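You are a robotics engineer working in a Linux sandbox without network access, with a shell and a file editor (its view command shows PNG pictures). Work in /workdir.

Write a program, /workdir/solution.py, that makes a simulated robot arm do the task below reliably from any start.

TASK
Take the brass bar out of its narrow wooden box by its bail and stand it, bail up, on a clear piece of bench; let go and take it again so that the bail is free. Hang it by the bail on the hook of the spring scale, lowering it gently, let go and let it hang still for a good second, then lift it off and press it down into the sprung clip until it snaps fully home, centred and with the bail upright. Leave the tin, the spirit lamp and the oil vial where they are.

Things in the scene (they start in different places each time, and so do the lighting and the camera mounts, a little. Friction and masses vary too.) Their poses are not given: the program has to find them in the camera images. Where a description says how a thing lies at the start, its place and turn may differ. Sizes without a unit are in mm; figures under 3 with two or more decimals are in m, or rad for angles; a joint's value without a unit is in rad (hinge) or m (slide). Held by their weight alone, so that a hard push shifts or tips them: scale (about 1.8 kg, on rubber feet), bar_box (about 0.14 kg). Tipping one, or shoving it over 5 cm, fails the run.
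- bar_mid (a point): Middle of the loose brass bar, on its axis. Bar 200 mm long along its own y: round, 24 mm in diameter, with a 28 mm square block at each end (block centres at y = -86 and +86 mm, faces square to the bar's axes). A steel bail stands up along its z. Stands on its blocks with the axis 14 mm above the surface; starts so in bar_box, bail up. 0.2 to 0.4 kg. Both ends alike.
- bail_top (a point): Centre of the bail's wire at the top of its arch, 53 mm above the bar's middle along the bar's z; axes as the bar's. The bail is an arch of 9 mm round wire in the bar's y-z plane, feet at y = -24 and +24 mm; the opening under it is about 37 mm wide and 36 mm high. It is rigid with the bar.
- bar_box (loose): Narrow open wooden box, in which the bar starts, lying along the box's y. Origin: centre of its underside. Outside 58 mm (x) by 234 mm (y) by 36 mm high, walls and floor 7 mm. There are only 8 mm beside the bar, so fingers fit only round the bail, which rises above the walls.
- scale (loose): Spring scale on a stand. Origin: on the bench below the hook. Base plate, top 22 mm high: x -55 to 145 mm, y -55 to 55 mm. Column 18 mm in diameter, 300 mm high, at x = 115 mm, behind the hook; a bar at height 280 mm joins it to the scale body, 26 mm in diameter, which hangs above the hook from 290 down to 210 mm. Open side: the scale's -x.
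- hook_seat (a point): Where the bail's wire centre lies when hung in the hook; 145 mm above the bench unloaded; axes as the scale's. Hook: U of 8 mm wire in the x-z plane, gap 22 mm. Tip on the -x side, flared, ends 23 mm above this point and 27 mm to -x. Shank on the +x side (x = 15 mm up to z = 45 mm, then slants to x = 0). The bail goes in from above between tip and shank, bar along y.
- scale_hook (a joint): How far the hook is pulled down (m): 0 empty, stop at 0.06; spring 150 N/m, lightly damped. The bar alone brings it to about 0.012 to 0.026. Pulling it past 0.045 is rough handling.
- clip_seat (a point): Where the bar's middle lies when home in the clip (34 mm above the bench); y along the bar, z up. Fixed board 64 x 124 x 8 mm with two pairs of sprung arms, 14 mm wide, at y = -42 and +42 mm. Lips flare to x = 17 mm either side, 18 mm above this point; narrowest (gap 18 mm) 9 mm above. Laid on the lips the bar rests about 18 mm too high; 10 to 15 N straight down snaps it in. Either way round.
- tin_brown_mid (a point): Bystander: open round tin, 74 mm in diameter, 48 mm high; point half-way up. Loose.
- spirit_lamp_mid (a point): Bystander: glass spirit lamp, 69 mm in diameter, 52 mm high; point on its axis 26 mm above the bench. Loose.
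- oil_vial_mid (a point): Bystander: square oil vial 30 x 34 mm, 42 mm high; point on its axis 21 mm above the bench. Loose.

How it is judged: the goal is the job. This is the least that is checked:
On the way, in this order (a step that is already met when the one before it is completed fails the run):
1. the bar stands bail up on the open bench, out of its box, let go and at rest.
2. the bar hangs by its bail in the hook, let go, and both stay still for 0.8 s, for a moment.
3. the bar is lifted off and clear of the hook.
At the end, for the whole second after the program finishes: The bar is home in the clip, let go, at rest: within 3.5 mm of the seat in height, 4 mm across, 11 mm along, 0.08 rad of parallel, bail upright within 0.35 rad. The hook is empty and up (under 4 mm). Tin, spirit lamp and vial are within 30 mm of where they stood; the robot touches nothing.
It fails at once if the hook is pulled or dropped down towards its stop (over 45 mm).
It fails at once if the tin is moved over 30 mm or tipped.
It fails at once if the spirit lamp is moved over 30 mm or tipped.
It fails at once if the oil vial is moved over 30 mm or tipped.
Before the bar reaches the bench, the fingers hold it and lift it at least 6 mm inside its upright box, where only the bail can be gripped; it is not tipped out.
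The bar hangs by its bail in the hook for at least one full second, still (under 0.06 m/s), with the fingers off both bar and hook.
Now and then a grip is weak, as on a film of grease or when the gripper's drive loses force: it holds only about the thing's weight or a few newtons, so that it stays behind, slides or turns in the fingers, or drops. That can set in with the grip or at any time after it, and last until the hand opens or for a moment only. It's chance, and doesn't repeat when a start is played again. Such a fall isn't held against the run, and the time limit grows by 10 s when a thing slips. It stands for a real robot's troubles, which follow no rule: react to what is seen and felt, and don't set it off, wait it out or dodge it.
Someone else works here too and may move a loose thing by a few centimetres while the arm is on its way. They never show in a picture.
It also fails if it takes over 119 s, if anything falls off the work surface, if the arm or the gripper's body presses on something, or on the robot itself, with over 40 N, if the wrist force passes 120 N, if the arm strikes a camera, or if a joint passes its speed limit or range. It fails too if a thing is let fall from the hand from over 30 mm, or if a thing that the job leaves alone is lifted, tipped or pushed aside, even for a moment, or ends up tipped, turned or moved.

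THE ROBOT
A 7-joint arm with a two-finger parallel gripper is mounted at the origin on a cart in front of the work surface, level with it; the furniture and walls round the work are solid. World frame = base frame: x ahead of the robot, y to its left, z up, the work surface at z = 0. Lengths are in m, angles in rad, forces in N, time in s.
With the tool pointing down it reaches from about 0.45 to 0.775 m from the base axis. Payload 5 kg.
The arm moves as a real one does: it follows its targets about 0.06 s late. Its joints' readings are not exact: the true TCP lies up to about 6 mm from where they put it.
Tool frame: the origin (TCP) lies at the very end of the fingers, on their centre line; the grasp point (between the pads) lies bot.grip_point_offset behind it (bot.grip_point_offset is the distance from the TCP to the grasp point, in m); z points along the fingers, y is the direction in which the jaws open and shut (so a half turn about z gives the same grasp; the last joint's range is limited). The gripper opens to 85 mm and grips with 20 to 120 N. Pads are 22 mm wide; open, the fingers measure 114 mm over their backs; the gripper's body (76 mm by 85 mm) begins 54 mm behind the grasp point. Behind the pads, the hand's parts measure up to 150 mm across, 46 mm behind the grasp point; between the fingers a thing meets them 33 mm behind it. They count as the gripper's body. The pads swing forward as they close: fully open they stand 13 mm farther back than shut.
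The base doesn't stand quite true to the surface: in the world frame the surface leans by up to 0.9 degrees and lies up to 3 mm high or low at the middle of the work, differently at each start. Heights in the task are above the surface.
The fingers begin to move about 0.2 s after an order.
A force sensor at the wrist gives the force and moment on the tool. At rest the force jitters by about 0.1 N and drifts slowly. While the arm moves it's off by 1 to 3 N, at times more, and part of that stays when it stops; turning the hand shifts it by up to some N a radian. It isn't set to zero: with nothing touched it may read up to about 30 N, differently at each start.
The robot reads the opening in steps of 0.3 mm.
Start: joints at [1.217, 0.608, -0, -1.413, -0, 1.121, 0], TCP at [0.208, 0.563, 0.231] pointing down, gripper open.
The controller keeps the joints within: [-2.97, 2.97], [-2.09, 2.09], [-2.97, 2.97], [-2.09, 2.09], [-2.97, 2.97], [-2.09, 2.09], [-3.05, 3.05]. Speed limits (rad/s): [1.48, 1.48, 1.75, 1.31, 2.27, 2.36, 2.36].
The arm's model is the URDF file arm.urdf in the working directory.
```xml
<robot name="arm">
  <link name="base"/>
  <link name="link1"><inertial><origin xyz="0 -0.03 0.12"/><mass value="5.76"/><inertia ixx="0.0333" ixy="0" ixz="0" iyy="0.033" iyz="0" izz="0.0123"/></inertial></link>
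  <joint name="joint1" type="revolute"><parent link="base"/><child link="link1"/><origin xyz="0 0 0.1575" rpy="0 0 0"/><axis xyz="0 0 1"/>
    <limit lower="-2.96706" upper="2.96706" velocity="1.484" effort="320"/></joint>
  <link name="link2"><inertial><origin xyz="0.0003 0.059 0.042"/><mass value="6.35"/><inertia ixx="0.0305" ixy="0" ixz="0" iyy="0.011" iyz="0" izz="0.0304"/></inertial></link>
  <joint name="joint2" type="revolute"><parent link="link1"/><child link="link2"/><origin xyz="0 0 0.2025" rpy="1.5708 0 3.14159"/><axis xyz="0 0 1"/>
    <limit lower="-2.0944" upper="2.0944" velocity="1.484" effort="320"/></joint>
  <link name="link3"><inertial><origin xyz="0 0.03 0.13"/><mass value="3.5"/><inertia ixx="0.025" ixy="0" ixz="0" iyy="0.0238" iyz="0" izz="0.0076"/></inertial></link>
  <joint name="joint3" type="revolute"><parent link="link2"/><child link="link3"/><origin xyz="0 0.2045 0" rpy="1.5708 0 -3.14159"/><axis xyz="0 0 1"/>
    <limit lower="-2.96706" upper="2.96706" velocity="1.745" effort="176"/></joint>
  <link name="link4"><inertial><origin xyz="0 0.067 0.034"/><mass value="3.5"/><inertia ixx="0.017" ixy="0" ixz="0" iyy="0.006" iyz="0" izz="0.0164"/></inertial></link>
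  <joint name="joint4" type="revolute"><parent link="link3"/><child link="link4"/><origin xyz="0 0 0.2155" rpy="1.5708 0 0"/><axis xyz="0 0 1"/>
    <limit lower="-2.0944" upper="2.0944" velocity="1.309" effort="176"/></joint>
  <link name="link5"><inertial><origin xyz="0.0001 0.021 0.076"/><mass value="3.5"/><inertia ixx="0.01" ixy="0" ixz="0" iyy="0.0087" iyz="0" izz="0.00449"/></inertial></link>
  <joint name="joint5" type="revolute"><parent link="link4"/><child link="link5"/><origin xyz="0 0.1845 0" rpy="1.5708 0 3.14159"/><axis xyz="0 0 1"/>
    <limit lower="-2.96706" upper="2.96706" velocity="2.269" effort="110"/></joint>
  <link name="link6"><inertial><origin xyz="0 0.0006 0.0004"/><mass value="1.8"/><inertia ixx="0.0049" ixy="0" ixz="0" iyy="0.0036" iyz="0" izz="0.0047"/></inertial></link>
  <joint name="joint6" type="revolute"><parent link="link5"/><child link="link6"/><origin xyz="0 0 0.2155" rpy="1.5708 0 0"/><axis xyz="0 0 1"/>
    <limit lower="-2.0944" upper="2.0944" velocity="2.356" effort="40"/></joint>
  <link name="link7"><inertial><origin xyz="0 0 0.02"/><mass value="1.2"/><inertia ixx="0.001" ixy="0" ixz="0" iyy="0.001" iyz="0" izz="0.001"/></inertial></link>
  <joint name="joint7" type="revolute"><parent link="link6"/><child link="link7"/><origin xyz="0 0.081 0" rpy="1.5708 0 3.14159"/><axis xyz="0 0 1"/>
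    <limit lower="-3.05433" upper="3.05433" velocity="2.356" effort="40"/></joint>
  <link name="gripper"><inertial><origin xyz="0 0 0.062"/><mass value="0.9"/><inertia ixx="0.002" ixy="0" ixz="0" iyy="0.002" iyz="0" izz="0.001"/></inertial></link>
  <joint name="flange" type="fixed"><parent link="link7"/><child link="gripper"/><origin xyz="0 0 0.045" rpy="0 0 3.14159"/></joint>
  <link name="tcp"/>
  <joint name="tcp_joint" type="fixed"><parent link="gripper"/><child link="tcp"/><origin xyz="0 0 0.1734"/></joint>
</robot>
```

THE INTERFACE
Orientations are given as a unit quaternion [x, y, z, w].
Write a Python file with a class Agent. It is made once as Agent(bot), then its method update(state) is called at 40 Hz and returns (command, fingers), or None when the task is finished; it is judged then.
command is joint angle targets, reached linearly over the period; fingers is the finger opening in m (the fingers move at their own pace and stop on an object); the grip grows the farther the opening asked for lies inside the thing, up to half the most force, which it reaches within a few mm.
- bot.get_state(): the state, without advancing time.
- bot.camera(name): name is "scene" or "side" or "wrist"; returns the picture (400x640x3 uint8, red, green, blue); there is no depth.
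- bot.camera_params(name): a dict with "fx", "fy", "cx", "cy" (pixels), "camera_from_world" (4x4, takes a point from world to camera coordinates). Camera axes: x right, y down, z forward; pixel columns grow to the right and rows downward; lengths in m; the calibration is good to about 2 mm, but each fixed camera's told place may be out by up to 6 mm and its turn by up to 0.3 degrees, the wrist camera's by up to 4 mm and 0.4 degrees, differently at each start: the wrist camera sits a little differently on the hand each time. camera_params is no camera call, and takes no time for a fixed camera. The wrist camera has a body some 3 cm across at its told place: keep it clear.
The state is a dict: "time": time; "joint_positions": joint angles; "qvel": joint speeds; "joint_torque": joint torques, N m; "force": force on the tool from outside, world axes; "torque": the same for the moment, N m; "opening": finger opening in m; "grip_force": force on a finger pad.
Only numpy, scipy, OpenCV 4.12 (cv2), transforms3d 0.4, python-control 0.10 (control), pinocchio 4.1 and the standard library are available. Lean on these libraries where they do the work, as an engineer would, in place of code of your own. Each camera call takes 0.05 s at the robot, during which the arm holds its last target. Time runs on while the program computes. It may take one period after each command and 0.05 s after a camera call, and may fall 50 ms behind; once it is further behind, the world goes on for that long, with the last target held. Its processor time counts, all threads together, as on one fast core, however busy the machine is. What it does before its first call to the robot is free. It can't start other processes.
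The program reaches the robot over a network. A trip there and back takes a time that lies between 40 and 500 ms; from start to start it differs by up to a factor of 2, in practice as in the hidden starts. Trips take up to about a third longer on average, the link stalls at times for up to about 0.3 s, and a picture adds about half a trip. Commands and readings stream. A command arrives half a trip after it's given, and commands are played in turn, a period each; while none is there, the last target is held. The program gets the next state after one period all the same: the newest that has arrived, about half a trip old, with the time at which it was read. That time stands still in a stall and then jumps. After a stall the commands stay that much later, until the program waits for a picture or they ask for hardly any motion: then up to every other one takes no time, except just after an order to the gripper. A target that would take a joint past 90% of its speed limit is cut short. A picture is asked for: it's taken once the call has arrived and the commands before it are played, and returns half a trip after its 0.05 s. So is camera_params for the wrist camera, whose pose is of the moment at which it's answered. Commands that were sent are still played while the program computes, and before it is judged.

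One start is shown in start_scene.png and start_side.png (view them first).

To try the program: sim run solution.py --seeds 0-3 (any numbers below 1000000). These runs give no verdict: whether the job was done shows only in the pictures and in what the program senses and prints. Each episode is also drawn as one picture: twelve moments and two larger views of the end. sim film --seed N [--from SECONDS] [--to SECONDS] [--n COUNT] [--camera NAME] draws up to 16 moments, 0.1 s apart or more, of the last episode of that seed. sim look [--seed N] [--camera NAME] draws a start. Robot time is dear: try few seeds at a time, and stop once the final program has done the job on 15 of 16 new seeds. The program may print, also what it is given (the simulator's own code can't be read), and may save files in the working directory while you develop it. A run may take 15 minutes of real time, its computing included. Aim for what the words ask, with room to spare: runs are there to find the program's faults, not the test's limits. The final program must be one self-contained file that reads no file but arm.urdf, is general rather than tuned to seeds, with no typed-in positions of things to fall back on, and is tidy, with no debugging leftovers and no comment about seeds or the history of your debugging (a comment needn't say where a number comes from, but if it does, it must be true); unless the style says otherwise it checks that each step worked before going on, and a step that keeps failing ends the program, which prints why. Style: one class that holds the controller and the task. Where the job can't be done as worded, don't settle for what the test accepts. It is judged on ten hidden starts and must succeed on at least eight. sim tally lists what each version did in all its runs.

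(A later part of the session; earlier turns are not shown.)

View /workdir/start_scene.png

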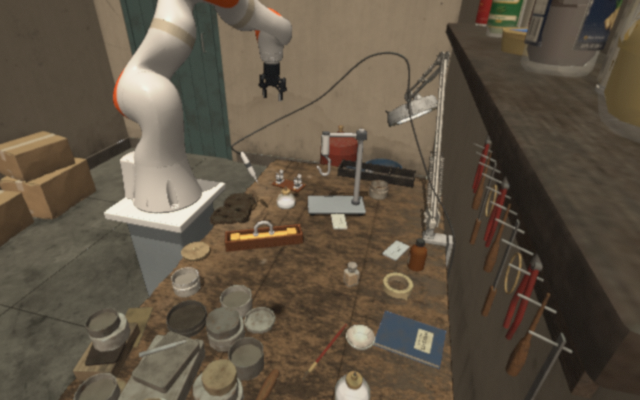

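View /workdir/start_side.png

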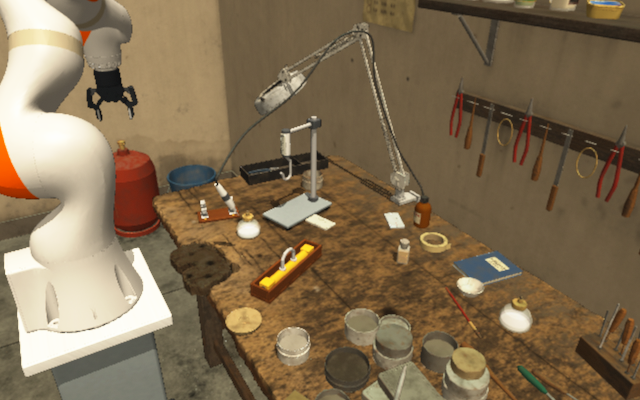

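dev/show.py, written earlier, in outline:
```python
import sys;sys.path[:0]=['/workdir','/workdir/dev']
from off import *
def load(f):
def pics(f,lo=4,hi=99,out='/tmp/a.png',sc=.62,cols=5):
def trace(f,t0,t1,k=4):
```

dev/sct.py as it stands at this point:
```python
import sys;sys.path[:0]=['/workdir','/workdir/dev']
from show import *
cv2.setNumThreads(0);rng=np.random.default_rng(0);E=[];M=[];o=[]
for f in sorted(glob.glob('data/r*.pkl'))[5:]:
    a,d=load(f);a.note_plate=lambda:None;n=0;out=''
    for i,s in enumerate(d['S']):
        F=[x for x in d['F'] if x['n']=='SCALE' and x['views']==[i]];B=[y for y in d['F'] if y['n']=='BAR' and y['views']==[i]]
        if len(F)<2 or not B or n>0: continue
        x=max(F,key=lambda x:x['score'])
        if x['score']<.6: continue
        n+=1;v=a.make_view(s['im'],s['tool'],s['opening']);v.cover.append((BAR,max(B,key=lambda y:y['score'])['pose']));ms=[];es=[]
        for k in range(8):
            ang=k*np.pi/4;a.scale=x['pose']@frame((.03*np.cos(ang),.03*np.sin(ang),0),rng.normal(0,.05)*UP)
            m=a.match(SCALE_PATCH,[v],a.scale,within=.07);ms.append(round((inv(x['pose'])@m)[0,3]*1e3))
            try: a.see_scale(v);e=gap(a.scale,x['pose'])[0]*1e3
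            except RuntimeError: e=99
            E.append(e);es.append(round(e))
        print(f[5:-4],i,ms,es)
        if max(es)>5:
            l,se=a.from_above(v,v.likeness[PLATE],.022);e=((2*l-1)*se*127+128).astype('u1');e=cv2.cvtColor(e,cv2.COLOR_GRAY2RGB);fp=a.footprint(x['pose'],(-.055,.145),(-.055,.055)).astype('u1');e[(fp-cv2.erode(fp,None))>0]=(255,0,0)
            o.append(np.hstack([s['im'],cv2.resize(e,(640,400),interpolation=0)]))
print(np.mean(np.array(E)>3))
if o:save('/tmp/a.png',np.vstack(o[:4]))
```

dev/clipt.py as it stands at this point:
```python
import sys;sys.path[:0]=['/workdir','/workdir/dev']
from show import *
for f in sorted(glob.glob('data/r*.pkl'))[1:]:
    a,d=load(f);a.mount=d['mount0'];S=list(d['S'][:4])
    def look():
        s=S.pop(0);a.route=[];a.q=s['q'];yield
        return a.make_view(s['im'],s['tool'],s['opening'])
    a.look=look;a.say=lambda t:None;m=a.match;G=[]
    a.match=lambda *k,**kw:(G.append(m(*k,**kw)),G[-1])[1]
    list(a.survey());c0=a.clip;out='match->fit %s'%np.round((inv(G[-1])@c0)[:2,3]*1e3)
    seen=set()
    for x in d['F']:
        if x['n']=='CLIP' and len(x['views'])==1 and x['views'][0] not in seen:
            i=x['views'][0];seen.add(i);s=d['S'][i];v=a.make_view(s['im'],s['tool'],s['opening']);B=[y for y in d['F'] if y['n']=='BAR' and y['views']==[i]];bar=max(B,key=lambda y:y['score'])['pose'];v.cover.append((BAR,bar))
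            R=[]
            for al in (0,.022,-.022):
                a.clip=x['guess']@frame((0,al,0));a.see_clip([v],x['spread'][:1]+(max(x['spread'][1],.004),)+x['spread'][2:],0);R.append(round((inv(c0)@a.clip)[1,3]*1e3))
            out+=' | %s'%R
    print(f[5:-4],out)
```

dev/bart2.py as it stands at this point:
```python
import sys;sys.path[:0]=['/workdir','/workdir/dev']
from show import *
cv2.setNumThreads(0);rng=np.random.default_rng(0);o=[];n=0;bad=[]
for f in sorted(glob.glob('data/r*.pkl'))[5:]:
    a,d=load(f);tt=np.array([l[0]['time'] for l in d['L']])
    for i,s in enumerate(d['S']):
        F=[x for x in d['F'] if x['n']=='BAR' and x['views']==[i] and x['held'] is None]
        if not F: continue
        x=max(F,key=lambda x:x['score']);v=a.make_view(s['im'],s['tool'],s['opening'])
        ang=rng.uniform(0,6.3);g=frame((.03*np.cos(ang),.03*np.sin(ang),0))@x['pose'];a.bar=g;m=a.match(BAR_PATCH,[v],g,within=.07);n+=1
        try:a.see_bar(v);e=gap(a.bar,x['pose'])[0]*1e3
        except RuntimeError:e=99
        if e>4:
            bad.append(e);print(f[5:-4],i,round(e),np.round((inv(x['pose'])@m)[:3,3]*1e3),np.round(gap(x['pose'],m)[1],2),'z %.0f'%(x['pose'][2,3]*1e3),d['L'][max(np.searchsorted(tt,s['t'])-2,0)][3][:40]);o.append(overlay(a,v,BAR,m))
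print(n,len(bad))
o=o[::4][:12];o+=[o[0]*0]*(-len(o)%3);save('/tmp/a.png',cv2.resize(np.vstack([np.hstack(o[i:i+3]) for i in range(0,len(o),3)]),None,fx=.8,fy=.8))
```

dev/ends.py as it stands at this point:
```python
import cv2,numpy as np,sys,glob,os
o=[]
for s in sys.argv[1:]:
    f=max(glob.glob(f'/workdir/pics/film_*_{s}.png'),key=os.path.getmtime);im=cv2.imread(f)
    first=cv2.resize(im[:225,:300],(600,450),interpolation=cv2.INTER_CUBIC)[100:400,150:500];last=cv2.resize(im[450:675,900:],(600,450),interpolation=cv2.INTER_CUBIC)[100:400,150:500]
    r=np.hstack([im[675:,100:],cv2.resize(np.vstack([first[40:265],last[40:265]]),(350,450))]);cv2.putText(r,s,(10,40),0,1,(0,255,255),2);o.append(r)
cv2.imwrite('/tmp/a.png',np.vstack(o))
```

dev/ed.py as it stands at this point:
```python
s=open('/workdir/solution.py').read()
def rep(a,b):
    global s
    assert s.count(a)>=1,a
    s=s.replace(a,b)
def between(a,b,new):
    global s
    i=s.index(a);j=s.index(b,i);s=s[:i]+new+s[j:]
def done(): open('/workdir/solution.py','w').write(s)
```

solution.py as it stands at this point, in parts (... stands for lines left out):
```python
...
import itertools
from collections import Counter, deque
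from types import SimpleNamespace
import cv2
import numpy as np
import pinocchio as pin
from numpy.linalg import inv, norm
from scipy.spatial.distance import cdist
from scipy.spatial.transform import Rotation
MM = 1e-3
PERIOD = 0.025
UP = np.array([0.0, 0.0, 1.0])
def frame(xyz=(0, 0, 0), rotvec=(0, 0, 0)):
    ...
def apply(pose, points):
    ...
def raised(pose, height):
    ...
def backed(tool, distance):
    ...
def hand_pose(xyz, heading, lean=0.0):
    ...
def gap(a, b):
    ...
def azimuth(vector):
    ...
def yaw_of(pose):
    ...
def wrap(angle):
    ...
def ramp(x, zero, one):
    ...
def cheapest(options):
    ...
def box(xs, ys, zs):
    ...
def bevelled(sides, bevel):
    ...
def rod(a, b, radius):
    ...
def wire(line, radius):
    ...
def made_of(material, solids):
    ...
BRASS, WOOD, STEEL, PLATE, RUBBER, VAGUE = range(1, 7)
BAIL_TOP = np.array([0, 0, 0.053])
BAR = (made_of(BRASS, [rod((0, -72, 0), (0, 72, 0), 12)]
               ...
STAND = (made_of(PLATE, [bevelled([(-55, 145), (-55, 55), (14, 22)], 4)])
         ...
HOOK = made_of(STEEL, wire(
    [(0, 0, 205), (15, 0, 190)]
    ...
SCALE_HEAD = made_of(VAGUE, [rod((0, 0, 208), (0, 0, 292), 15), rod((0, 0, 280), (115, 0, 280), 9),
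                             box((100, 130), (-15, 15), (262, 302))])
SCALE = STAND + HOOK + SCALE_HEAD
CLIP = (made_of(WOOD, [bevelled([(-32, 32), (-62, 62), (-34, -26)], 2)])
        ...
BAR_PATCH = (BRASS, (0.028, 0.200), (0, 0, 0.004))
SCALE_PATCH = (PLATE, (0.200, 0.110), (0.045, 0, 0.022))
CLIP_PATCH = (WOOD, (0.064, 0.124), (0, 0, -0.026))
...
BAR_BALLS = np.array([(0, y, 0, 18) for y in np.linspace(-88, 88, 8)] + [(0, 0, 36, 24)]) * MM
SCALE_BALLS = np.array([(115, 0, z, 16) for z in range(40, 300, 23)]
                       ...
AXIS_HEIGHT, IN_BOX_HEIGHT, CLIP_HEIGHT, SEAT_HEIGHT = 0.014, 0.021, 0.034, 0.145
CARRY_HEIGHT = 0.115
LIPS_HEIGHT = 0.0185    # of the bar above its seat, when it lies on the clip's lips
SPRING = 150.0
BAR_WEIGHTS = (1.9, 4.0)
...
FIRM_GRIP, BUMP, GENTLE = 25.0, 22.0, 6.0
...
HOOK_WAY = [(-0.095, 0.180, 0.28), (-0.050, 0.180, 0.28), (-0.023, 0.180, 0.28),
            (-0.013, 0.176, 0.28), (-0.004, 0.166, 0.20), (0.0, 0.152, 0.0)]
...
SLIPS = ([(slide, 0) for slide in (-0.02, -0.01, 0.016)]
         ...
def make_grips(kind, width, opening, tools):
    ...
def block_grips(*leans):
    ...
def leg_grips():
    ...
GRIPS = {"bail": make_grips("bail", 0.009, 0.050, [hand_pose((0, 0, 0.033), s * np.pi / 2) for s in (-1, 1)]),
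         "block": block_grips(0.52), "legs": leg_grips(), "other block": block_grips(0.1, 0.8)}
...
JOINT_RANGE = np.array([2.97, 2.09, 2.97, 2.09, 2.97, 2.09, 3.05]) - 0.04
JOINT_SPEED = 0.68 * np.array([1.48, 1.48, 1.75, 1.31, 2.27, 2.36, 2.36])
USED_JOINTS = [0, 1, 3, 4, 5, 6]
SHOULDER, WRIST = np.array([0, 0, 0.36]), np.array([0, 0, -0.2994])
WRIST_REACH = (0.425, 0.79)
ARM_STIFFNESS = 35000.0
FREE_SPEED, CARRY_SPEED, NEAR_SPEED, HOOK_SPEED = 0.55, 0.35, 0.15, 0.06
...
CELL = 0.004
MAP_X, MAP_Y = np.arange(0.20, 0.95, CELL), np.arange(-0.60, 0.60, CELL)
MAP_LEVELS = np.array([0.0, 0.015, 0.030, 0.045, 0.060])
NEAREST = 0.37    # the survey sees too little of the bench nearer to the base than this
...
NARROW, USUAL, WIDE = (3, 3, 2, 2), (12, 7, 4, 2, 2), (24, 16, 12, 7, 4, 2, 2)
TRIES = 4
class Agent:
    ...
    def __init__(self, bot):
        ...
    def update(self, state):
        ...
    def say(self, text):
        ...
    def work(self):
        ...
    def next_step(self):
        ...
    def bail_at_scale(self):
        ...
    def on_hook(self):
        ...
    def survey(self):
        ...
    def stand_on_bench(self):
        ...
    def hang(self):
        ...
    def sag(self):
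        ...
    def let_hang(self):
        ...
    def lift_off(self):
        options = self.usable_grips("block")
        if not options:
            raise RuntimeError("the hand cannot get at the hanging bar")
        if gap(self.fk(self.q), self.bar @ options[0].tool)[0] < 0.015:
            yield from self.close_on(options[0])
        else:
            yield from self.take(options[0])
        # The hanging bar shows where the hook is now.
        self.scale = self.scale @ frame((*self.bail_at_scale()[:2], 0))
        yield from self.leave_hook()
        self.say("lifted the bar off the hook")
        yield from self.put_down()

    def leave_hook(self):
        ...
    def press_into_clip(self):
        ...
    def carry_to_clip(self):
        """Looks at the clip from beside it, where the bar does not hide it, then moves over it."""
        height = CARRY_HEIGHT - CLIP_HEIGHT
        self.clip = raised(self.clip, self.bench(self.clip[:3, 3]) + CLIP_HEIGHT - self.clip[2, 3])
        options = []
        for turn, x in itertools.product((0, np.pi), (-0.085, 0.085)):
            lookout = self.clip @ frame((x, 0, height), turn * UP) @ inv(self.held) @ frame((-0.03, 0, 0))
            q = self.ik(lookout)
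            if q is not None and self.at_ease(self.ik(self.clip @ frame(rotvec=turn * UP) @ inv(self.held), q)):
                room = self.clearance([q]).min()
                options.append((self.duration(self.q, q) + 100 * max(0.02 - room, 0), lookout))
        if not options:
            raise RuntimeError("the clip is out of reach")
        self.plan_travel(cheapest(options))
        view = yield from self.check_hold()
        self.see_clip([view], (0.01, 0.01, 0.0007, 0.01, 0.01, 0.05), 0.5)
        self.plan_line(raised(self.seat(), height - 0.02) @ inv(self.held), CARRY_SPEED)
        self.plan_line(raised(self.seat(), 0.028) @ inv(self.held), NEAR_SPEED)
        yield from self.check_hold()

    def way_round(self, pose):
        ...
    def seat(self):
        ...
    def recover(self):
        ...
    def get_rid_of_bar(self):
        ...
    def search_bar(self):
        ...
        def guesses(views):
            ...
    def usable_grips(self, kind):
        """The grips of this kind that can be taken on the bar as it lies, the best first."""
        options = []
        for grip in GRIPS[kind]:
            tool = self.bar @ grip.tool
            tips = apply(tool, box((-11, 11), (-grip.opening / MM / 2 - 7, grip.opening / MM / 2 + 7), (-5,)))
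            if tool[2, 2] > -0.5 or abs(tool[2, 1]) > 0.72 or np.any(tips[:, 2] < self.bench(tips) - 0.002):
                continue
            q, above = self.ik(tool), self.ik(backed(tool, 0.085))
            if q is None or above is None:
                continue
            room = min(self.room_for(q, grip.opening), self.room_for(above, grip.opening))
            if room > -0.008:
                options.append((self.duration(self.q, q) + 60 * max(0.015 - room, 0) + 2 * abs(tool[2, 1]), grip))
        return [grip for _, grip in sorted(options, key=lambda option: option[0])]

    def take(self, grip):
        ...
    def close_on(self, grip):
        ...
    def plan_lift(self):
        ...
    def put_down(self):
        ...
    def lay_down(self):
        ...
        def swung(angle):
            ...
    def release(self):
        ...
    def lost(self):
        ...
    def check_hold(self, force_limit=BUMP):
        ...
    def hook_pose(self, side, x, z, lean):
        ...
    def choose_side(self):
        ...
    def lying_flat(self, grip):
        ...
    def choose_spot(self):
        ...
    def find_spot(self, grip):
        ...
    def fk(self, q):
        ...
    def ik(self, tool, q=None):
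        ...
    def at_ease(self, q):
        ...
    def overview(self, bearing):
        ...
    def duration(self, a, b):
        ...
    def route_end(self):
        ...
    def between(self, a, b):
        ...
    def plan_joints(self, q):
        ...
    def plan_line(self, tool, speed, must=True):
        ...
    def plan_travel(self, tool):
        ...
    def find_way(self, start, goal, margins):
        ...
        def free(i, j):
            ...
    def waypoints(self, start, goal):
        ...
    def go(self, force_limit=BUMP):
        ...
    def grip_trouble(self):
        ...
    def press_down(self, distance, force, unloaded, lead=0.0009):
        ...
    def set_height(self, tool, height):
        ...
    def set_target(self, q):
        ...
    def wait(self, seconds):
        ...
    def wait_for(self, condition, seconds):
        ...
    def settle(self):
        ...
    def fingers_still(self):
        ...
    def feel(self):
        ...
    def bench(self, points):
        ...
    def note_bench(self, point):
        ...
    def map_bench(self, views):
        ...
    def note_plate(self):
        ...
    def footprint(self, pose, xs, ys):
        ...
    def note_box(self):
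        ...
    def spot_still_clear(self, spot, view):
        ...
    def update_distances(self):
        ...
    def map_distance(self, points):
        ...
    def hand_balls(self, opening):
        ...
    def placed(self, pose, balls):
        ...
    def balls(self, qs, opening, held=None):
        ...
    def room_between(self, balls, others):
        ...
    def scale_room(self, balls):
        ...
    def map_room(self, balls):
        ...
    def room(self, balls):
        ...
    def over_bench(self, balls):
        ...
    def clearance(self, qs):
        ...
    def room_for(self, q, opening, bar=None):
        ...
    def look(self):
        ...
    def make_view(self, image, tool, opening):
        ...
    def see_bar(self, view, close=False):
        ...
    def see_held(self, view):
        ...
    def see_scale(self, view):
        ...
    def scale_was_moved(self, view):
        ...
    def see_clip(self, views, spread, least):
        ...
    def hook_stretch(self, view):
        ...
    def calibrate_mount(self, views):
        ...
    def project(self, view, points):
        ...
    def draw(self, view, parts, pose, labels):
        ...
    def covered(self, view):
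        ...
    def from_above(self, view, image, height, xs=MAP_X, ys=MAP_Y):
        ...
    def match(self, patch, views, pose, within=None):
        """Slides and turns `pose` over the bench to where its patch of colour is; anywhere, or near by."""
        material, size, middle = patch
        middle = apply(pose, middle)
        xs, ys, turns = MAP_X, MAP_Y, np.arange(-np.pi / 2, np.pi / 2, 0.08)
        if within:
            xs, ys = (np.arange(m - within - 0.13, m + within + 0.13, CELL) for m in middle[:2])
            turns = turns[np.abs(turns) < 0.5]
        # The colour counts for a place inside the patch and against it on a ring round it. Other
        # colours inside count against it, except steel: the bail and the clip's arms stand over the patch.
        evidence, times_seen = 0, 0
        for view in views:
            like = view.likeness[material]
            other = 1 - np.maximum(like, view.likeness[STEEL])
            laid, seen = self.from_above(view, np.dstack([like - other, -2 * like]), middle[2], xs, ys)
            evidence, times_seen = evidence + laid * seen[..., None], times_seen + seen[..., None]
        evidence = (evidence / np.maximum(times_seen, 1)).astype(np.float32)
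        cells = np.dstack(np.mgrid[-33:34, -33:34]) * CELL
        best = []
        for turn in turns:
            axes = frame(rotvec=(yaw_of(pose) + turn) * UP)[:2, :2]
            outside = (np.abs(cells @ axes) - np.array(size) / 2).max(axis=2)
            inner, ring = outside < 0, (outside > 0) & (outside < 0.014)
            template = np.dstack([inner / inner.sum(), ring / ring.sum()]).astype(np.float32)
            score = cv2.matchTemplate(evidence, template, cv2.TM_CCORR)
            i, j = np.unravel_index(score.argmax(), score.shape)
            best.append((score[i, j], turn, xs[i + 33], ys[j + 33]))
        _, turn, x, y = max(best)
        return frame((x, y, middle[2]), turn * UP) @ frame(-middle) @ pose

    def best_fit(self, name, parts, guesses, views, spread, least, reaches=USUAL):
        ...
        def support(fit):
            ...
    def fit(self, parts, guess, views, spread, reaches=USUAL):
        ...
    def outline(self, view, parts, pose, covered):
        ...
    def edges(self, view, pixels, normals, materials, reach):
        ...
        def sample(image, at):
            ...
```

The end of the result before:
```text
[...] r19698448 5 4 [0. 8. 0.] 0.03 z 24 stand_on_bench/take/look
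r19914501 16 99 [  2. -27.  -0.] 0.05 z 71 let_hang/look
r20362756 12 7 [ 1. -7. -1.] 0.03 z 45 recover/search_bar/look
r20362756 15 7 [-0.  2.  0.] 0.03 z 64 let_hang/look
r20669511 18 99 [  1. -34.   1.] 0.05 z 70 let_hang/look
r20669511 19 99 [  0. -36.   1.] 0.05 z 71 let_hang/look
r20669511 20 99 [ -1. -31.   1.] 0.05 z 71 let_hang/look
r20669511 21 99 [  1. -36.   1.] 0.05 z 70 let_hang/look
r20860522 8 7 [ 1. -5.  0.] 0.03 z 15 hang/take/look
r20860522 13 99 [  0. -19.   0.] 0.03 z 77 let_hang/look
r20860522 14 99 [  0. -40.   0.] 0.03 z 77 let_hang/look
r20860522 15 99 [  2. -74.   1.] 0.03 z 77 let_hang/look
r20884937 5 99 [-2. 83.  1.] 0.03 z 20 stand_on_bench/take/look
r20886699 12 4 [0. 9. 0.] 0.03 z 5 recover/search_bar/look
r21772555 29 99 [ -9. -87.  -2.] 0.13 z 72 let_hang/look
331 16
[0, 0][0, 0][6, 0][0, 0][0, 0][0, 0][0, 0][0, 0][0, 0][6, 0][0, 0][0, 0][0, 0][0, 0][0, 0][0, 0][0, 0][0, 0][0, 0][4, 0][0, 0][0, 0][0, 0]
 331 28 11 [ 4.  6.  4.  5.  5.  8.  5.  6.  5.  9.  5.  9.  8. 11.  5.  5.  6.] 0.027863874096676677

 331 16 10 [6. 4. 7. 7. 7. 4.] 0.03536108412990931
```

```bash
cd /workdir && cat > dev/margin.py <<'E'
import sys;sys.path[:0]=['/workdir','/workdir/dev']
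from show import *
mt=cv2.matchTemplate;R=[]
def m2(*k):
    r=mt(*k);R.append(r);return r
cv2.matchTemplate=m2
for f in sorted(glob.glob('data/r*.pkl'))[1:]:
    a,d=load(f);a.mount=d['mount0'];S=list(d['S'][:4])
    def look():
        s=S.pop(0);a.route=[];a.q=s['q'];yield
        return a.make_view(s['im'],s['tool'],s['opening'])
    a.look=look;a.say=lambda t:None;m=a.match;out=[]
    def mm(*k,**kw):
        R.clear();r=m(*k,**kw);M=np.max(R,axis=0);i,j=np.unravel_index(M.argmax(),M.shape);b=M[i,j];M[max(i-25,0):i+25,max(j-25,0):j+25]=-9;i,j=np.unravel_index(M.argmax(),M.shape)
        out.append('%.2f/%.2f (%.2f %.2f)'%(b,M.max(),MAP_X[i+33],MAP_Y[j+33]));return r
    a.match=mm;list(a.survey());print(f[5:-4],*out,sep='  ')
E
python dev/margin.py
```

```text
r18825276  0.51/-0.11 (0.82 -0.47)  0.46/0.00 (0.66 -0.00)  0.26/0.00 (0.70 0.02)
r18834830  0.39/-0.16 (0.82 -0.47)  0.44/0.00 (0.67 -0.02)  0.39/0.00 (0.70 -0.01)
r18844328  0.40/-0.15 (0.82 -0.47)  0.38/0.00 (0.67 0.04)  0.41/0.00 (0.66 0.04)
r18876452  0.44/-0.15 (0.82 -0.47)  0.39/0.00 (0.81 0.44)  0.39/0.00 (0.74 0.14)
r19134712  0.45/-0.09 (0.82 -0.47)  0.43/0.00 (0.66 0.02)  0.38/0.00 (0.71 0.01)
r19134874  0.51/-0.12 (0.82 -0.47)  0.35/0.00 (0.68 0.18)  0.39/0.00 (0.50 -0.17)
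r19136432  0.44/-0.15 (0.82 -0.47)  0.39/0.00 (0.81 0.44)  0.39/0.00 (0.74 0.14)
r19139271  0.33/-0.12 (0.82 -0.47)  0.39/0.00 (0.80 0.46)  0.38/0.00 (0.63 -0.09)
r19489334  0.51/-0.14 (0.82 -0.47)  0.51/0.00 (0.64 -0.14)  0.25/0.00 (0.67 -0.14)
r19547454  0.36/-0.11 (0.82 -0.47)  0.56/0.00 (0.82 0.46)  0.33/0.00 (0.66 0.00)
r19614927  0.46/-0.19 (0.82 -0.47)  0.45/0.00 (0.82 -0.46)  0.32/0.00 (0.63 0.04)
r19698448  0.36/-0.11 (0.82 -0.47)  0.56/0.00 (0.82 0.46)  0.33/0.00 (0.66 0.00)
r19760509  0.45/-0.15 (0.82 0.34)  0.41/0.00 (0.64 0.12)  0.30/0.00 (0.42 0.18)
r19845342  0.40/-0.10 (0.68 0.40)  0.21/0.00 (0.81 -0.46)  0.39/0.00 (0.61 0.07)
r19914501  0.29/-0.10 (0.82 -0.47)  0.43/0.00 (0.68 -0.06)  0.28/0.00 (0.70 -0.05)
r20190932  0.36/-0.11 (0.82 -0.47)  0.56/0.00 (0.82 0.46)  0.33/0.00 (0.66 0.00)
r20272554  0.40/-0.14 (0.82 -0.47)  0.42/0.00 (0.81 0.46)  0.26/0.00 (0.45 -0.18)
r20362756  0.50/-0.12 (0.82 -0.41)  0.25/0.00 (0.75 0.10)  0.40/0.00 (0.78 0.11)
r20574684  0.36/-0.11 (0.82 -0.47)  0.56/0.00 (0.82 0.46)  0.33/0.00 (0.66 0.00)
r20669511  0.45/-0.13 (0.82 -0.47)  0.39/0.00 (0.80 0.46)  0.33/0.00 (0.68 0.09)
r20855116  0.34/-0.12 (0.68 0.40)  0.29/0.00 (0.79 0.46)  0.37/0.00 (0.69 -0.05)
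r20860522  0.45/-0.12 (0.78 -0.09)  0.36/0.00 (0.67 -0.10)  0.30/0.00 (0.57 -0.33)
r20884937  0.27/-0.13 (0.82 -0.47)  0.36/0.00 (0.66 -0.02)  0.37/0.00 (0.68 -0.02)
r20886699  0.51/-0.13 (0.82 -0.47)  0.32/0.00 (0.67 0.04)  0.47/0.00 (0.41 -0.27)
r21391718  0.39/-0.13 (0.82 -0.47)  0.32/0.00 (0.81 0.44)  0.39/0.00 (0.63 -0.30)
r21750674  0.43/-0.12 (0.82 -0.47)  0.45/0.00 (0.66 -0.07)  0.27/0.00 (0.67 -0.09)
r21772555  0.30/-0.15 (0.82 -0.47)  0.45/0.00 (0.66 -0.01)  0.17/0.00 (0.66 -0.02)
```

```bash
cd /workdir && sed -i 's/(outside > 0) & (outside < 0.014)/(outside > 0.004) \& (outside < 0.016)/' solution.py && python dev/margin.py | awk '{print $1,$2,$5,$8}' | column -c 200; python dev/sct.py | tail -1; python dev/clipt.py | cut -c1-45 | column -c 200; python dev/bart2.py | tail -14; python dev/hookt.py | tail -25
```

```text
0.0
r19698448 5 4 [0. 8. 0.] 0.03 z 24 stand_on_bench/take/look
r20362756 12 99 [ -1. -75. -10.] 0.03 z 45 recover/search_bar/look
r20362756 15 5 [ 1. -2. -0.] 0.03 z 64 let_hang/look
r20669511 18 7 [ -2. -25.   1.] 0.03 z 70 let_hang/look
r20669511 20 99 [  0. -23.   1.] 0.03 z 71 let_hang/look
r20860522 8 7 [ 1. -5.  0.] 0.03 z 15 hang/take/look
r20860522 13 99 [  3. -35.   0.] 0.05 z 77 let_hang/look
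r20860522 14 99 [ -0. -44.   0.] 0.03 z 77 let_hang/look
r20860522 15 99 [  1. -78.   1.] 0.03 z 77 let_hang/look
r20860522 16 99 [  3. -36.   0.] 0.05 z 77 let_hang/look
r20886699 12 4 [-1.  5.  0.] 0.03 z 5 recover/search_bar/look
r21772555 29 99 [ -9. -87.  -2.] 0.13 z 72 let_hang/look
331 12
r19134712  | 12.1 (0.91) -> 11.9 (0.94) | 0.8 (0.81) -> 1.0 (0.82)
r19134874  | 12.3 (0.86) -> 11.3 (0.92) | 0.4 (0.93) -> 0.7 (0.93)
r19136432  | 16.2 (0.90) -> 16.0 (0.92) | -0.0 (0.88) -> 0.6 (0.91)
r19139271  | 14.2 (0.90) -> 13.7 (0.96) | 1.4 (0.82) -> 1.4 (0.84)
r19489334  | 19.3 (0.86) -> 18.8 (0.86) | -1.3 (0.84) -> -1.2 (0.83)
r19547454 
r19614927  | 12.1 (0.95) -> 11.5 (0.96) | -1.0 (0.92) -> -0.9 (0.91)
r19698448 
r19760509  | -0.2 (0.84) -> 0.0 (0.85)
r19845342  | 11.5 (0.92) -> 11.7 (0.92) | -1.5 (0.91) -> -1.0 (0.90)
r19914501  | 15.1 (0.93) -> 14.4 (1.00)
r20190932 
r20272554  | -1.3 (0.84) -> -1.1 (0.86)
r20362756  | 1.2 (0.78) -> 1.1 (0.79)
r20574684  | 15.5 (0.94) -> 15.1 (0.95) | -1.0 (0.82) -> -0.4 (0.85)
r20669511  | 17.4 (0.95) -> 18.6 (0.96) | -1.7 (0.51) -> -0.2 (0.88)
r20855116  | 19.7 (0.93) -> 19.2 (0.93) | -0.1 (0.81) -> -0.1 (0.82)
r20860522  | 10.8 (0.85) -> 8.9 (0.89) | 1.8 (0.79) -> 1.3 (0.80)
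r20884937  | 13.5 (0.89) -> 13.2 (0.94) | 0.7 (0.77) -> 0.4 (0.80)
r20886699  | 16.1 (0.92) -> 15.0 (0.93) | 0.3 (0.91) -> 0.1 (0.91)
r21391718  | 10.7 (0.98) -> 10.4 (0.98) | 2.2 (0.85) -> 1.9 (0.84)
r21750674  | 20.6 (0.82) -> 20.9 (0.87) | 5.1 (0.29) -> 0.6 (0.78)
r21772555  | S 0.39 -> [635.   3.  -2.] | S 0.41 -> [635.   3.  -1.] | 13.1 (0.95) -> 13.3 (0.94) | -1.3 (0.82) -> -0.9 (0.82)
270 [0.0326 0.2454 0.9412] 0.12107307000000134
bash: column: command not found
bash: column: command not found
```

```bash
cd /workdir && python dev/margin.py | awk '{printf "%s %s %s | ", $2,$5,$8}'; echo; python dev/clipt.py | cut -c11-45 | paste - - -; awk 'length>120{print FILENAME":"NR": "length}' solution.py; sed -n '/    def match(/,/    def fit(/p' solution.py
```

```text
0.75/-0.09 0.62/0.00 0.34/0.00 | 0.57/-0.18 0.57/0.00 0.50/0.00 | 0.65/-0.11 0.58/0.00 0.55/0.00 | 0.70/-0.16 0.57/0.03 0.53/0.00 | 0.68/-0.11 0.59/0.00 0.51/0.00 | 0.77/-0.14 0.55/0.00 0.53/0.00 | 0.70/-0.16 0.57/0.03 0.53/0.00 | 0.51/-0.12 0.61/0.00 0.50/0.00 | 0.67/-0.17 0.67/0.00 0.46/0.00 | 0.56/-0.13 0.71/0.00 0.45/0.00 | 0.66/-0.19 0.62/0.00 0.42/0.00 | 0.56/-0.13 0.71/0.00 0.45/0.00 | 0.66/-0.10 0.58/0.00 0.42/0.00 | 0.62/-0.08 0.41/0.00 0.44/0.00 | 0.49/-0.04 0.62/0.00 0.43/0.00 | 0.56/-0.13 0.71/0.00 0.45/0.00 | 0.60/-0.15 0.60/0.00 0.30/0.00 | 0.73/-0.10 0.44/0.00 0.53/0.00 | 0.56/-0.13 0.71/0.00 0.45/0.00 | 0.68/-0.14 0.56/0.00 0.48/0.00 | 0.53/-0.07 0.49/0.00 0.53/0.00 | 0.65/-0.04 0.56/0.00 0.48/0.00 | 0.52/-0.13 0.58/0.00 0.43/0.00 | 0.76/-0.14 0.52/0.00 0.52/0.00 | 0.64/-0.13 0.55/0.00 0.55/0.00 | 0.63/-0.13 0.58/0.00 0.37/0.00 | 0.49/-0.16 0.61/0.00 0.31/0.00 | 
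match->fit [-9.  3.] | [-1, -1, -1]	match->fit [-1.  3.] | [-2, -2, -2]	match->fit [ 0. -3.] | [5, 5, 5] | 
match->fit [-4. -0.] | [-2, -2, -2]	match->fit [-1.  3.] | [-2, -2, -2]	match->fit [0. 0.] | [-2, -2, -2] |
match->fit [-4. -0.] | [-2, -2, -2]	match->fit [-0. -2.] | [3, 3, 3] | 	match->fit [ 5. -1.] | [2, 2, 2] | 
match->fit [1. 3.]	match->fit [ 5. -0.] | [-1, -1, -1]	match->fit [1. 3.]
match->fit [ 1. -0.] | [1, 1, 1] | 	match->fit [-0.  0.] | [0, 1, 0] | 	match->fit [-1. -3.] | [2, 3, 2] | 
match->fit [1. 3.]	match->fit [-0. -1.] | [-4, -4, -4]	match->fit [1. 1.] | [-3, -3, -3] |
match->fit [1. 3.] | [2, 2, 2] | [2	match->fit [-1.  1.]	match->fit [-2. -2.] | [0, 0, 0] | 
match->fit [-1. -3.] | [-2, -2, -2]	match->fit [-2.  2.] | [2, 2, 2] | 	match->fit [ 2. -2.] | [3, 3, 3] | 
match->fit [3. 3.] | [-5, 25, -5] |	match->fit [ 3. -3.] | [0, 0, 0] | 	match->fit [ 8. -2.] | [0, 0, 0] | 
    def match(self, patch, views, pose, within=None):
        """Slides and turns `pose` over the bench to where its patch of colour is; anywhere, or near by."""
        material, size, middle = patch
        middle = apply(pose, middle)
        xs, ys, turns = MAP_X, MAP_Y, np.arange(-np.pi / 2, np.pi / 2, 0.08)
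        if within:
            xs, ys = (np.arange(m - within - 0.13, m + within + 0.13, CELL) for m in middle[:2])
            turns = turns[np.abs(turns) < 0.5]
        # The colour counts for a place inside the patch and against it on a ring round it. Other
        # colours inside count against it, except steel: the bail and the clip's arms stand over the patch.
        evidence, times_seen = 0, 0
        for view in views:
            like = view.likeness[material]
            other = 1 - np.maximum(like, view.likeness[STEEL])
            laid, seen = self.from_above(view, np.dstack([like - other, -2 * like]), middle[2], xs, ys)
            evidence, times_seen = evidence + laid * seen[..., None], times_seen + seen[..., None]
        evidence = (evidence / np.maximum(times_seen, 1)).astype(np.float32)
        cells = np.dstack(np.mgrid[-33:34, -33:34]) * CELL
        best = []
        for turn in turns:
            axes = frame(rotvec=(yaw_of(pose) + turn) * UP)[:2, :2]
            outside = (np.abs(cells @ axes) - np.array(size) / 2).max(axis=2)
            inner, ring = outside < 0, (outside > 0.004) & (outside < 0.016)
            template = np.dstack([inner / inner.sum(), ring / ring.sum()]).astype(np.float32)
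            score = cv2.matchTemplate(evidence, template, cv2.TM_CCORR)
            i, j = np.unravel_index(score.argmax(), score.shape)
            best.append((score[i, j], turn, xs[i + 33], ys[j + 33]))
        _, turn, x, y = max(best)
        return frame((x, y, middle[2]), turn * UP) @ frame(-middle) @ pose

    def best_fit(self, name, parts, guesses, views, spread, least, reaches=USUAL):
        """The best supported fit; at least the share `least` of its outline has to lie on edges."""
        def support(fit):
            return (2 * fit[1] - 0.6) * fit[2]

        best = max((self.fit(parts, guess, views, spread, reaches) for guess in guesses), key=support)
        if best[1] < 0.8:
            best = max(best, self.fit(parts, best[0], views, spread, WIDE), key=support)
        if best[1] < least:
            raise RuntimeError(f"the {name} cannot be made out")
        return best[0]

    def fit(self, parts, guess, views, spread, reaches=USUAL):
```

```bash
cd /workdir && md5sum solution.py; sim run solution.py --seeds 400-403; python dev/ends.py 400 401 402 403
```

View /tmp/a.png

```text
f805683a53ed6348290c75e73d11b97e  solution.py
seed 400: ran (75.14 s, 3.54 s of it while the program computed)
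  peaks (forces smoothed over 0.04 s; joint_speed as a share of its limit): {'wrist_N': 23.15, 'joint_speed': 0.69}
  printed:
       5.0 s  found the bar, the scale and the clip
      18.2 s  stood the bar on the bench
      31.8 s  hung the bar (3.4 N)
      34.4 s  the bar has hung still
      40.2 s  lifted the bar off the hook
      47.8 s  stood the bar on the bench
      52.2 s  'press into clip' failed: the clip is out of reach
      55.0 s  found the bar again
      59.3 s  'press into clip' failed: the clip is out of reach
      62.1 s  found the bar again
      66.4 s  'press into clip' failed: the clip is out of reach
      69.2 s  found the bar again
      73.6 s  'press into clip' failed: the clip is out of reach
      73.6 s  giving up: 'press into clip' has failed 4 times
seed 401: ran (58.13 s, 1.86 s of it while the program computed)
  peaks (forces smoothed over 0.04 s; joint_speed as a share of its limit): {'wrist_N': 41.65, 'joint_speed': 0.69}; upsets: ['scale was moved 19 mm at 12.8 s']
  printed:
       4.3 s  found the bar, the scale and the clip
      18.2 s  stood the bar on the bench
      30.9 s  hung the bar (3.6 N)
      32.7 s  the bar has hung still
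      38.0 s  lifted the bar off the hook
      43.5 s  stood the bar on the bench
      56.7 s  the bar lies -0.3 mm across, -1.5 mm along and 0.7 mm above the seat
      56.7 s  done: the bar has been weighed and is home in the clip
seed 402: ran (65.07 s, 2.12 s of it while the program computed)
  peaks (forces smoothed over 0.04 s; joint_speed as a share of its limit): {'wrist_N': 36.48, 'joint_speed': 0.69}; upsets: ['scale was moved 20 mm at 6.6 s']
  printed:
       4.7 s  found the bar, the scale and the clip
      19.6 s  stood the bar on the bench
      33.6 s  hung the bar (3.0 N)
      35.8 s  the bar has hung still
      41.2 s  lifted the bar off the hook
      49.7 s  stood the bar on the bench
      63.6 s  the bar lies 0.3 mm across, 2.7 mm along and 0.3 mm above the seat
      63.6 s  done: the bar has been weighed and is home in the clip
seed 403: ran (63.22 s, 2.12 s of it while the program computed)
  peaks (forces smoothed over 0.04 s; joint_speed as a share of its limit): {'wrist_N': 41.73, 'joint_speed': 0.69}; upsets: ['scale was moved 28 mm at 12.1 s']
  printed:
       4.7 s  found the bar, the scale and the clip
      17.9 s  stood the bar on the bench
      31.3 s  hung the bar (3.3 N)
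      33.4 s  the bar has hung still
      39.0 s  lifted the bar off the hook
      47.8 s  stood the bar on the bench
      61.8 s  the bar lies -0.0 mm across, -1.5 mm along and 0.5 mm above the seat
      61.8 s  done: the bar has been weighed and is home in the clip
seed 400 drawn, picture: /workdir/pics/film_56_400.png
seed 401 drawn, picture: /workdir/pics/film_56_401.png
seed 402 drawn, picture: /workdir/pics/film_56_402.png
seed 403 drawn, picture: /workdir/pics/film_56_403.png
4 run
```

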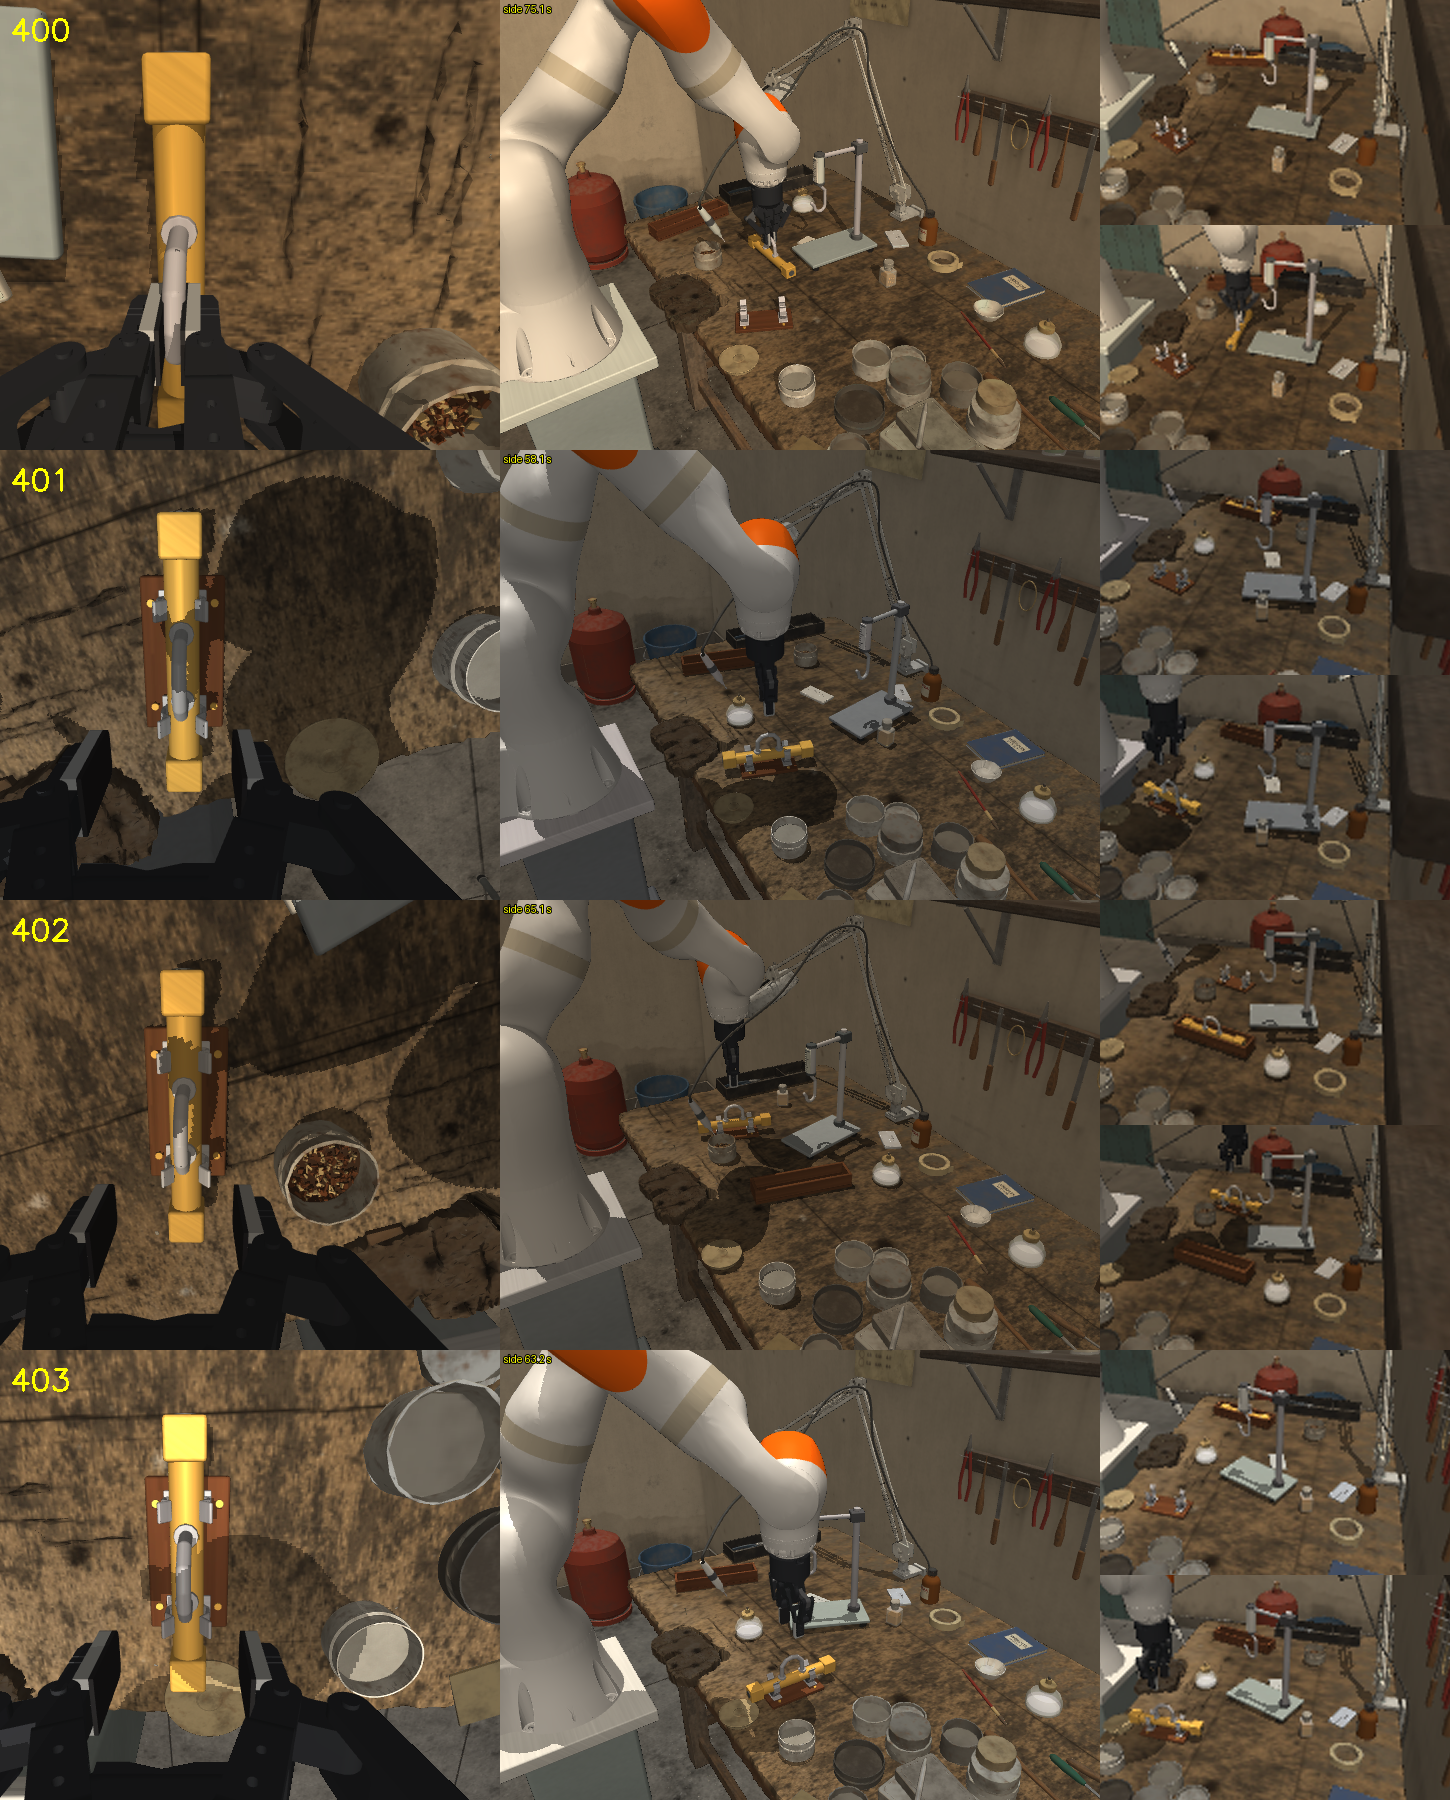

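```bash
cd /workdir && cat > /tmp/e.py <<'E'
import sys;sys.path.insert(0,'/workdir/dev')
from ed import *
between('        options = []\n        for turn, x in itertools.product((0, np.pi), (-0.085','        if not options:\n            raise RuntimeError("the clip is out','''        options = []
        for turn, x, back in itertools.product((0, np.pi), (-0.085, 0.085), (0.03, 0.0)):
            lookout = self.clip @ frame((x, 0, height), turn * UP) @ inv(self.held) @ frame((-back, 0, 0))
            q = self.ik(lookout)
            seated = None if q is None else self.ik(self.clip @ frame(rotvec=turn * UP) @ inv(self.held), q)
            if seated is not None:
                cost = self.duration(self.q, q) + 100 * max(0.02 - self.clearance([q]).min(), 0) - 20 * back
                options.append((cost + 5 * (abs(seated[6]) > JOINT_RANGE[6] - 0.1), lookout))
''')
done()
E
python /tmp/e.py; cat > dev/reach.py <<'E'
import sys;sys.path[:0]=['/workdir','/workdir/dev']
from show import *
rows=[]
for f in sorted(glob.glob('data/r*.pkl'))[1:]:
    a,d=load(f);b=[x for x in d['F'] if x['n']=='BAR'][0]['pose']
    rows.append([v for p in (b,d['clip'],d['scale']) for v in (norm(p[:2,3]),azimuth(p[:2,3]))]+[wrap(yaw_of(d['scale'])-azimuth(d['scale'][:2,3]))])
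print('bar r,az  clip r,az  scale r,az,yaw\n',np.min(rows,0),'\n',np.max(rows,0))
rng=np.random.default_rng(0)
a.obstacles=np.zeros_like(d['obs']);a.obstacles[0,0,0]=1;a.update_distances();a.bench_samples=[np.zeros(3)]
def polar(r,az,z,yaw): return frame((r*np.cos(az),r*np.sin(az),z),(az+yaw)*UP)
def run(): a.q=a.route_end();a.route=[]
def stop(*k):
    run();a.set_target(a.q);yield
a.check_hold=stop;a.see_clip=lambda *k:setattr(a,'clip',frame((*rng.normal(0,.003,2),0))@a.clip@frame(rotvec=rng.normal(0,.02)*UP))
for r in (.42,.425,.43,.44,.45,.47,.6,.72,.75,.77):
    C=Counter();D=Counter()
    for yaw in np.arange(0,np.pi,.05):
        a.scale=polar(.65,.6,0,0);a.clip=polar(r,-.3,.034,yaw);a.grip=g=GRIPS['bail'][0];a.held=inv(g.tool);a.route=[];a.q=a.ik(hand_pose((.5,0,.15),rng.uniform(-2.5,2.5)));a.set_target(a.q)
        try:
            list(a.carry_to_clip());a.plan_line(raised(a.seat(),-.004)@inv(a.held),.1);run();a.plan_line(backed(a.fk(a.q),.085),.1);C['ok']+=1
        except RuntimeError as e:C[str(e)[:22]]+=1
        a.held=None;a.route=[];a.bar=polar(r,-.3,.021,yaw);a.q=a.ik(a.overview(-.49));a.opening=.05
        try:
            g=a.usable_grips('bail')[0];a.plan_travel(backed(a.bar@g.tool,.09));a.plan_line(a.bar@g.tool,.1);run();a.grip=g;a.held=inv(g.tool);a.plan_lift();run();assert a.fk(a.q)[2,3]>.14;D['ok']+=1
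        except (RuntimeError,IndexError,AssertionError) as e:D[repr(e)[:30]]+=1
    print(r,'clip',dict(C),'box',dict(D))
for r in (.52,.55,.58,.62,.66,.7,.73):
    out=[]
    for yaw in np.arange(-.9,.91,.15):
        n=0
        for g in (GRIPS['block'][0],GRIPS['block'][4]):
            a.scale=polar(r,0,0,yaw);a.grip=g;a.held=inv(g.tool);a.route=[];a.q=a.ik(hand_pose((.5,.25,.15),0))
            try:
                s=a.choose_side();a.q=a.ik(a.hook_pose(s,*HOOK_WAY[0]))
                for st in HOOK_WAY[1:]+[(0,.115,0)]:a.plan_line(a.hook_pose(s,*st),.1)
                n+=1
            except RuntimeError as e:pass
        out.append(n)
    print(r,out)
E
python dev/reach.py
```

```text
bar r,az  clip r,az  scale r,az,yaw
 [ 0.468  -0.5526  0.4332 -0.5795  0.5751 -0.1952 -0.4568] 
 [0.6777 0.6449 0.6734 0.7718 0.7122 0.2399 0.4971]
0.42 clip {'the clip is out of rea': 63} box {"IndexError('list index out of ": 63}
0.425 clip {'the clip is out of rea': 63} box {"IndexError('list index out of ": 63}
0.43 clip {'ok': 59, 'a straight move leaves': 4} box {'ok': 63}
0.44 clip {'ok': 63} box {'ok': 63}
0.45 clip {'ok': 63} box {'ok': 63}
0.47 clip {'ok': 63} box {'ok': 63}
0.6 clip {'ok': 63} box {'ok': 63}
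0.72 clip {'ok': 63} box {'ok': 63}
0.75 clip {'ok': 63} box {'ok': 63}
0.77 clip {'ok': 63} box {'ok': 63}
0.52 [2, 2, 2, 2, 2, 2, 2, 2, 2, 2, 2, 2, 2]
0.55 [2, 2, 2, 2, 2, 2, 2, 2, 2, 2, 2, 2, 2]
0.58 [0, 2, 2, 2, 2, 2, 2, 2, 2, 2, 2, 2, 0]
0.62 [2, 2, 2, 2, 2, 2, 2, 2, 2, 2, 2, 2, 2]
0.66 [2, 2, 2, 2, 2, 2, 2, 2, 2, 2, 2, 2, 2]
0.7 [2, 2, 2, 2, 2, 2, 2, 2, 2, 2, 2, 2, 2]
0.73 [2, 2, 2, 2, 2, 2, 0, 2, 2, 2, 2, 2, 2]
/workdir/solution.py:1028: RuntimeWarning: overflow encountered in square
  return np.sqrt((self.distances[i, j] ** 2 + over ** 2).min(axis=-1))
```

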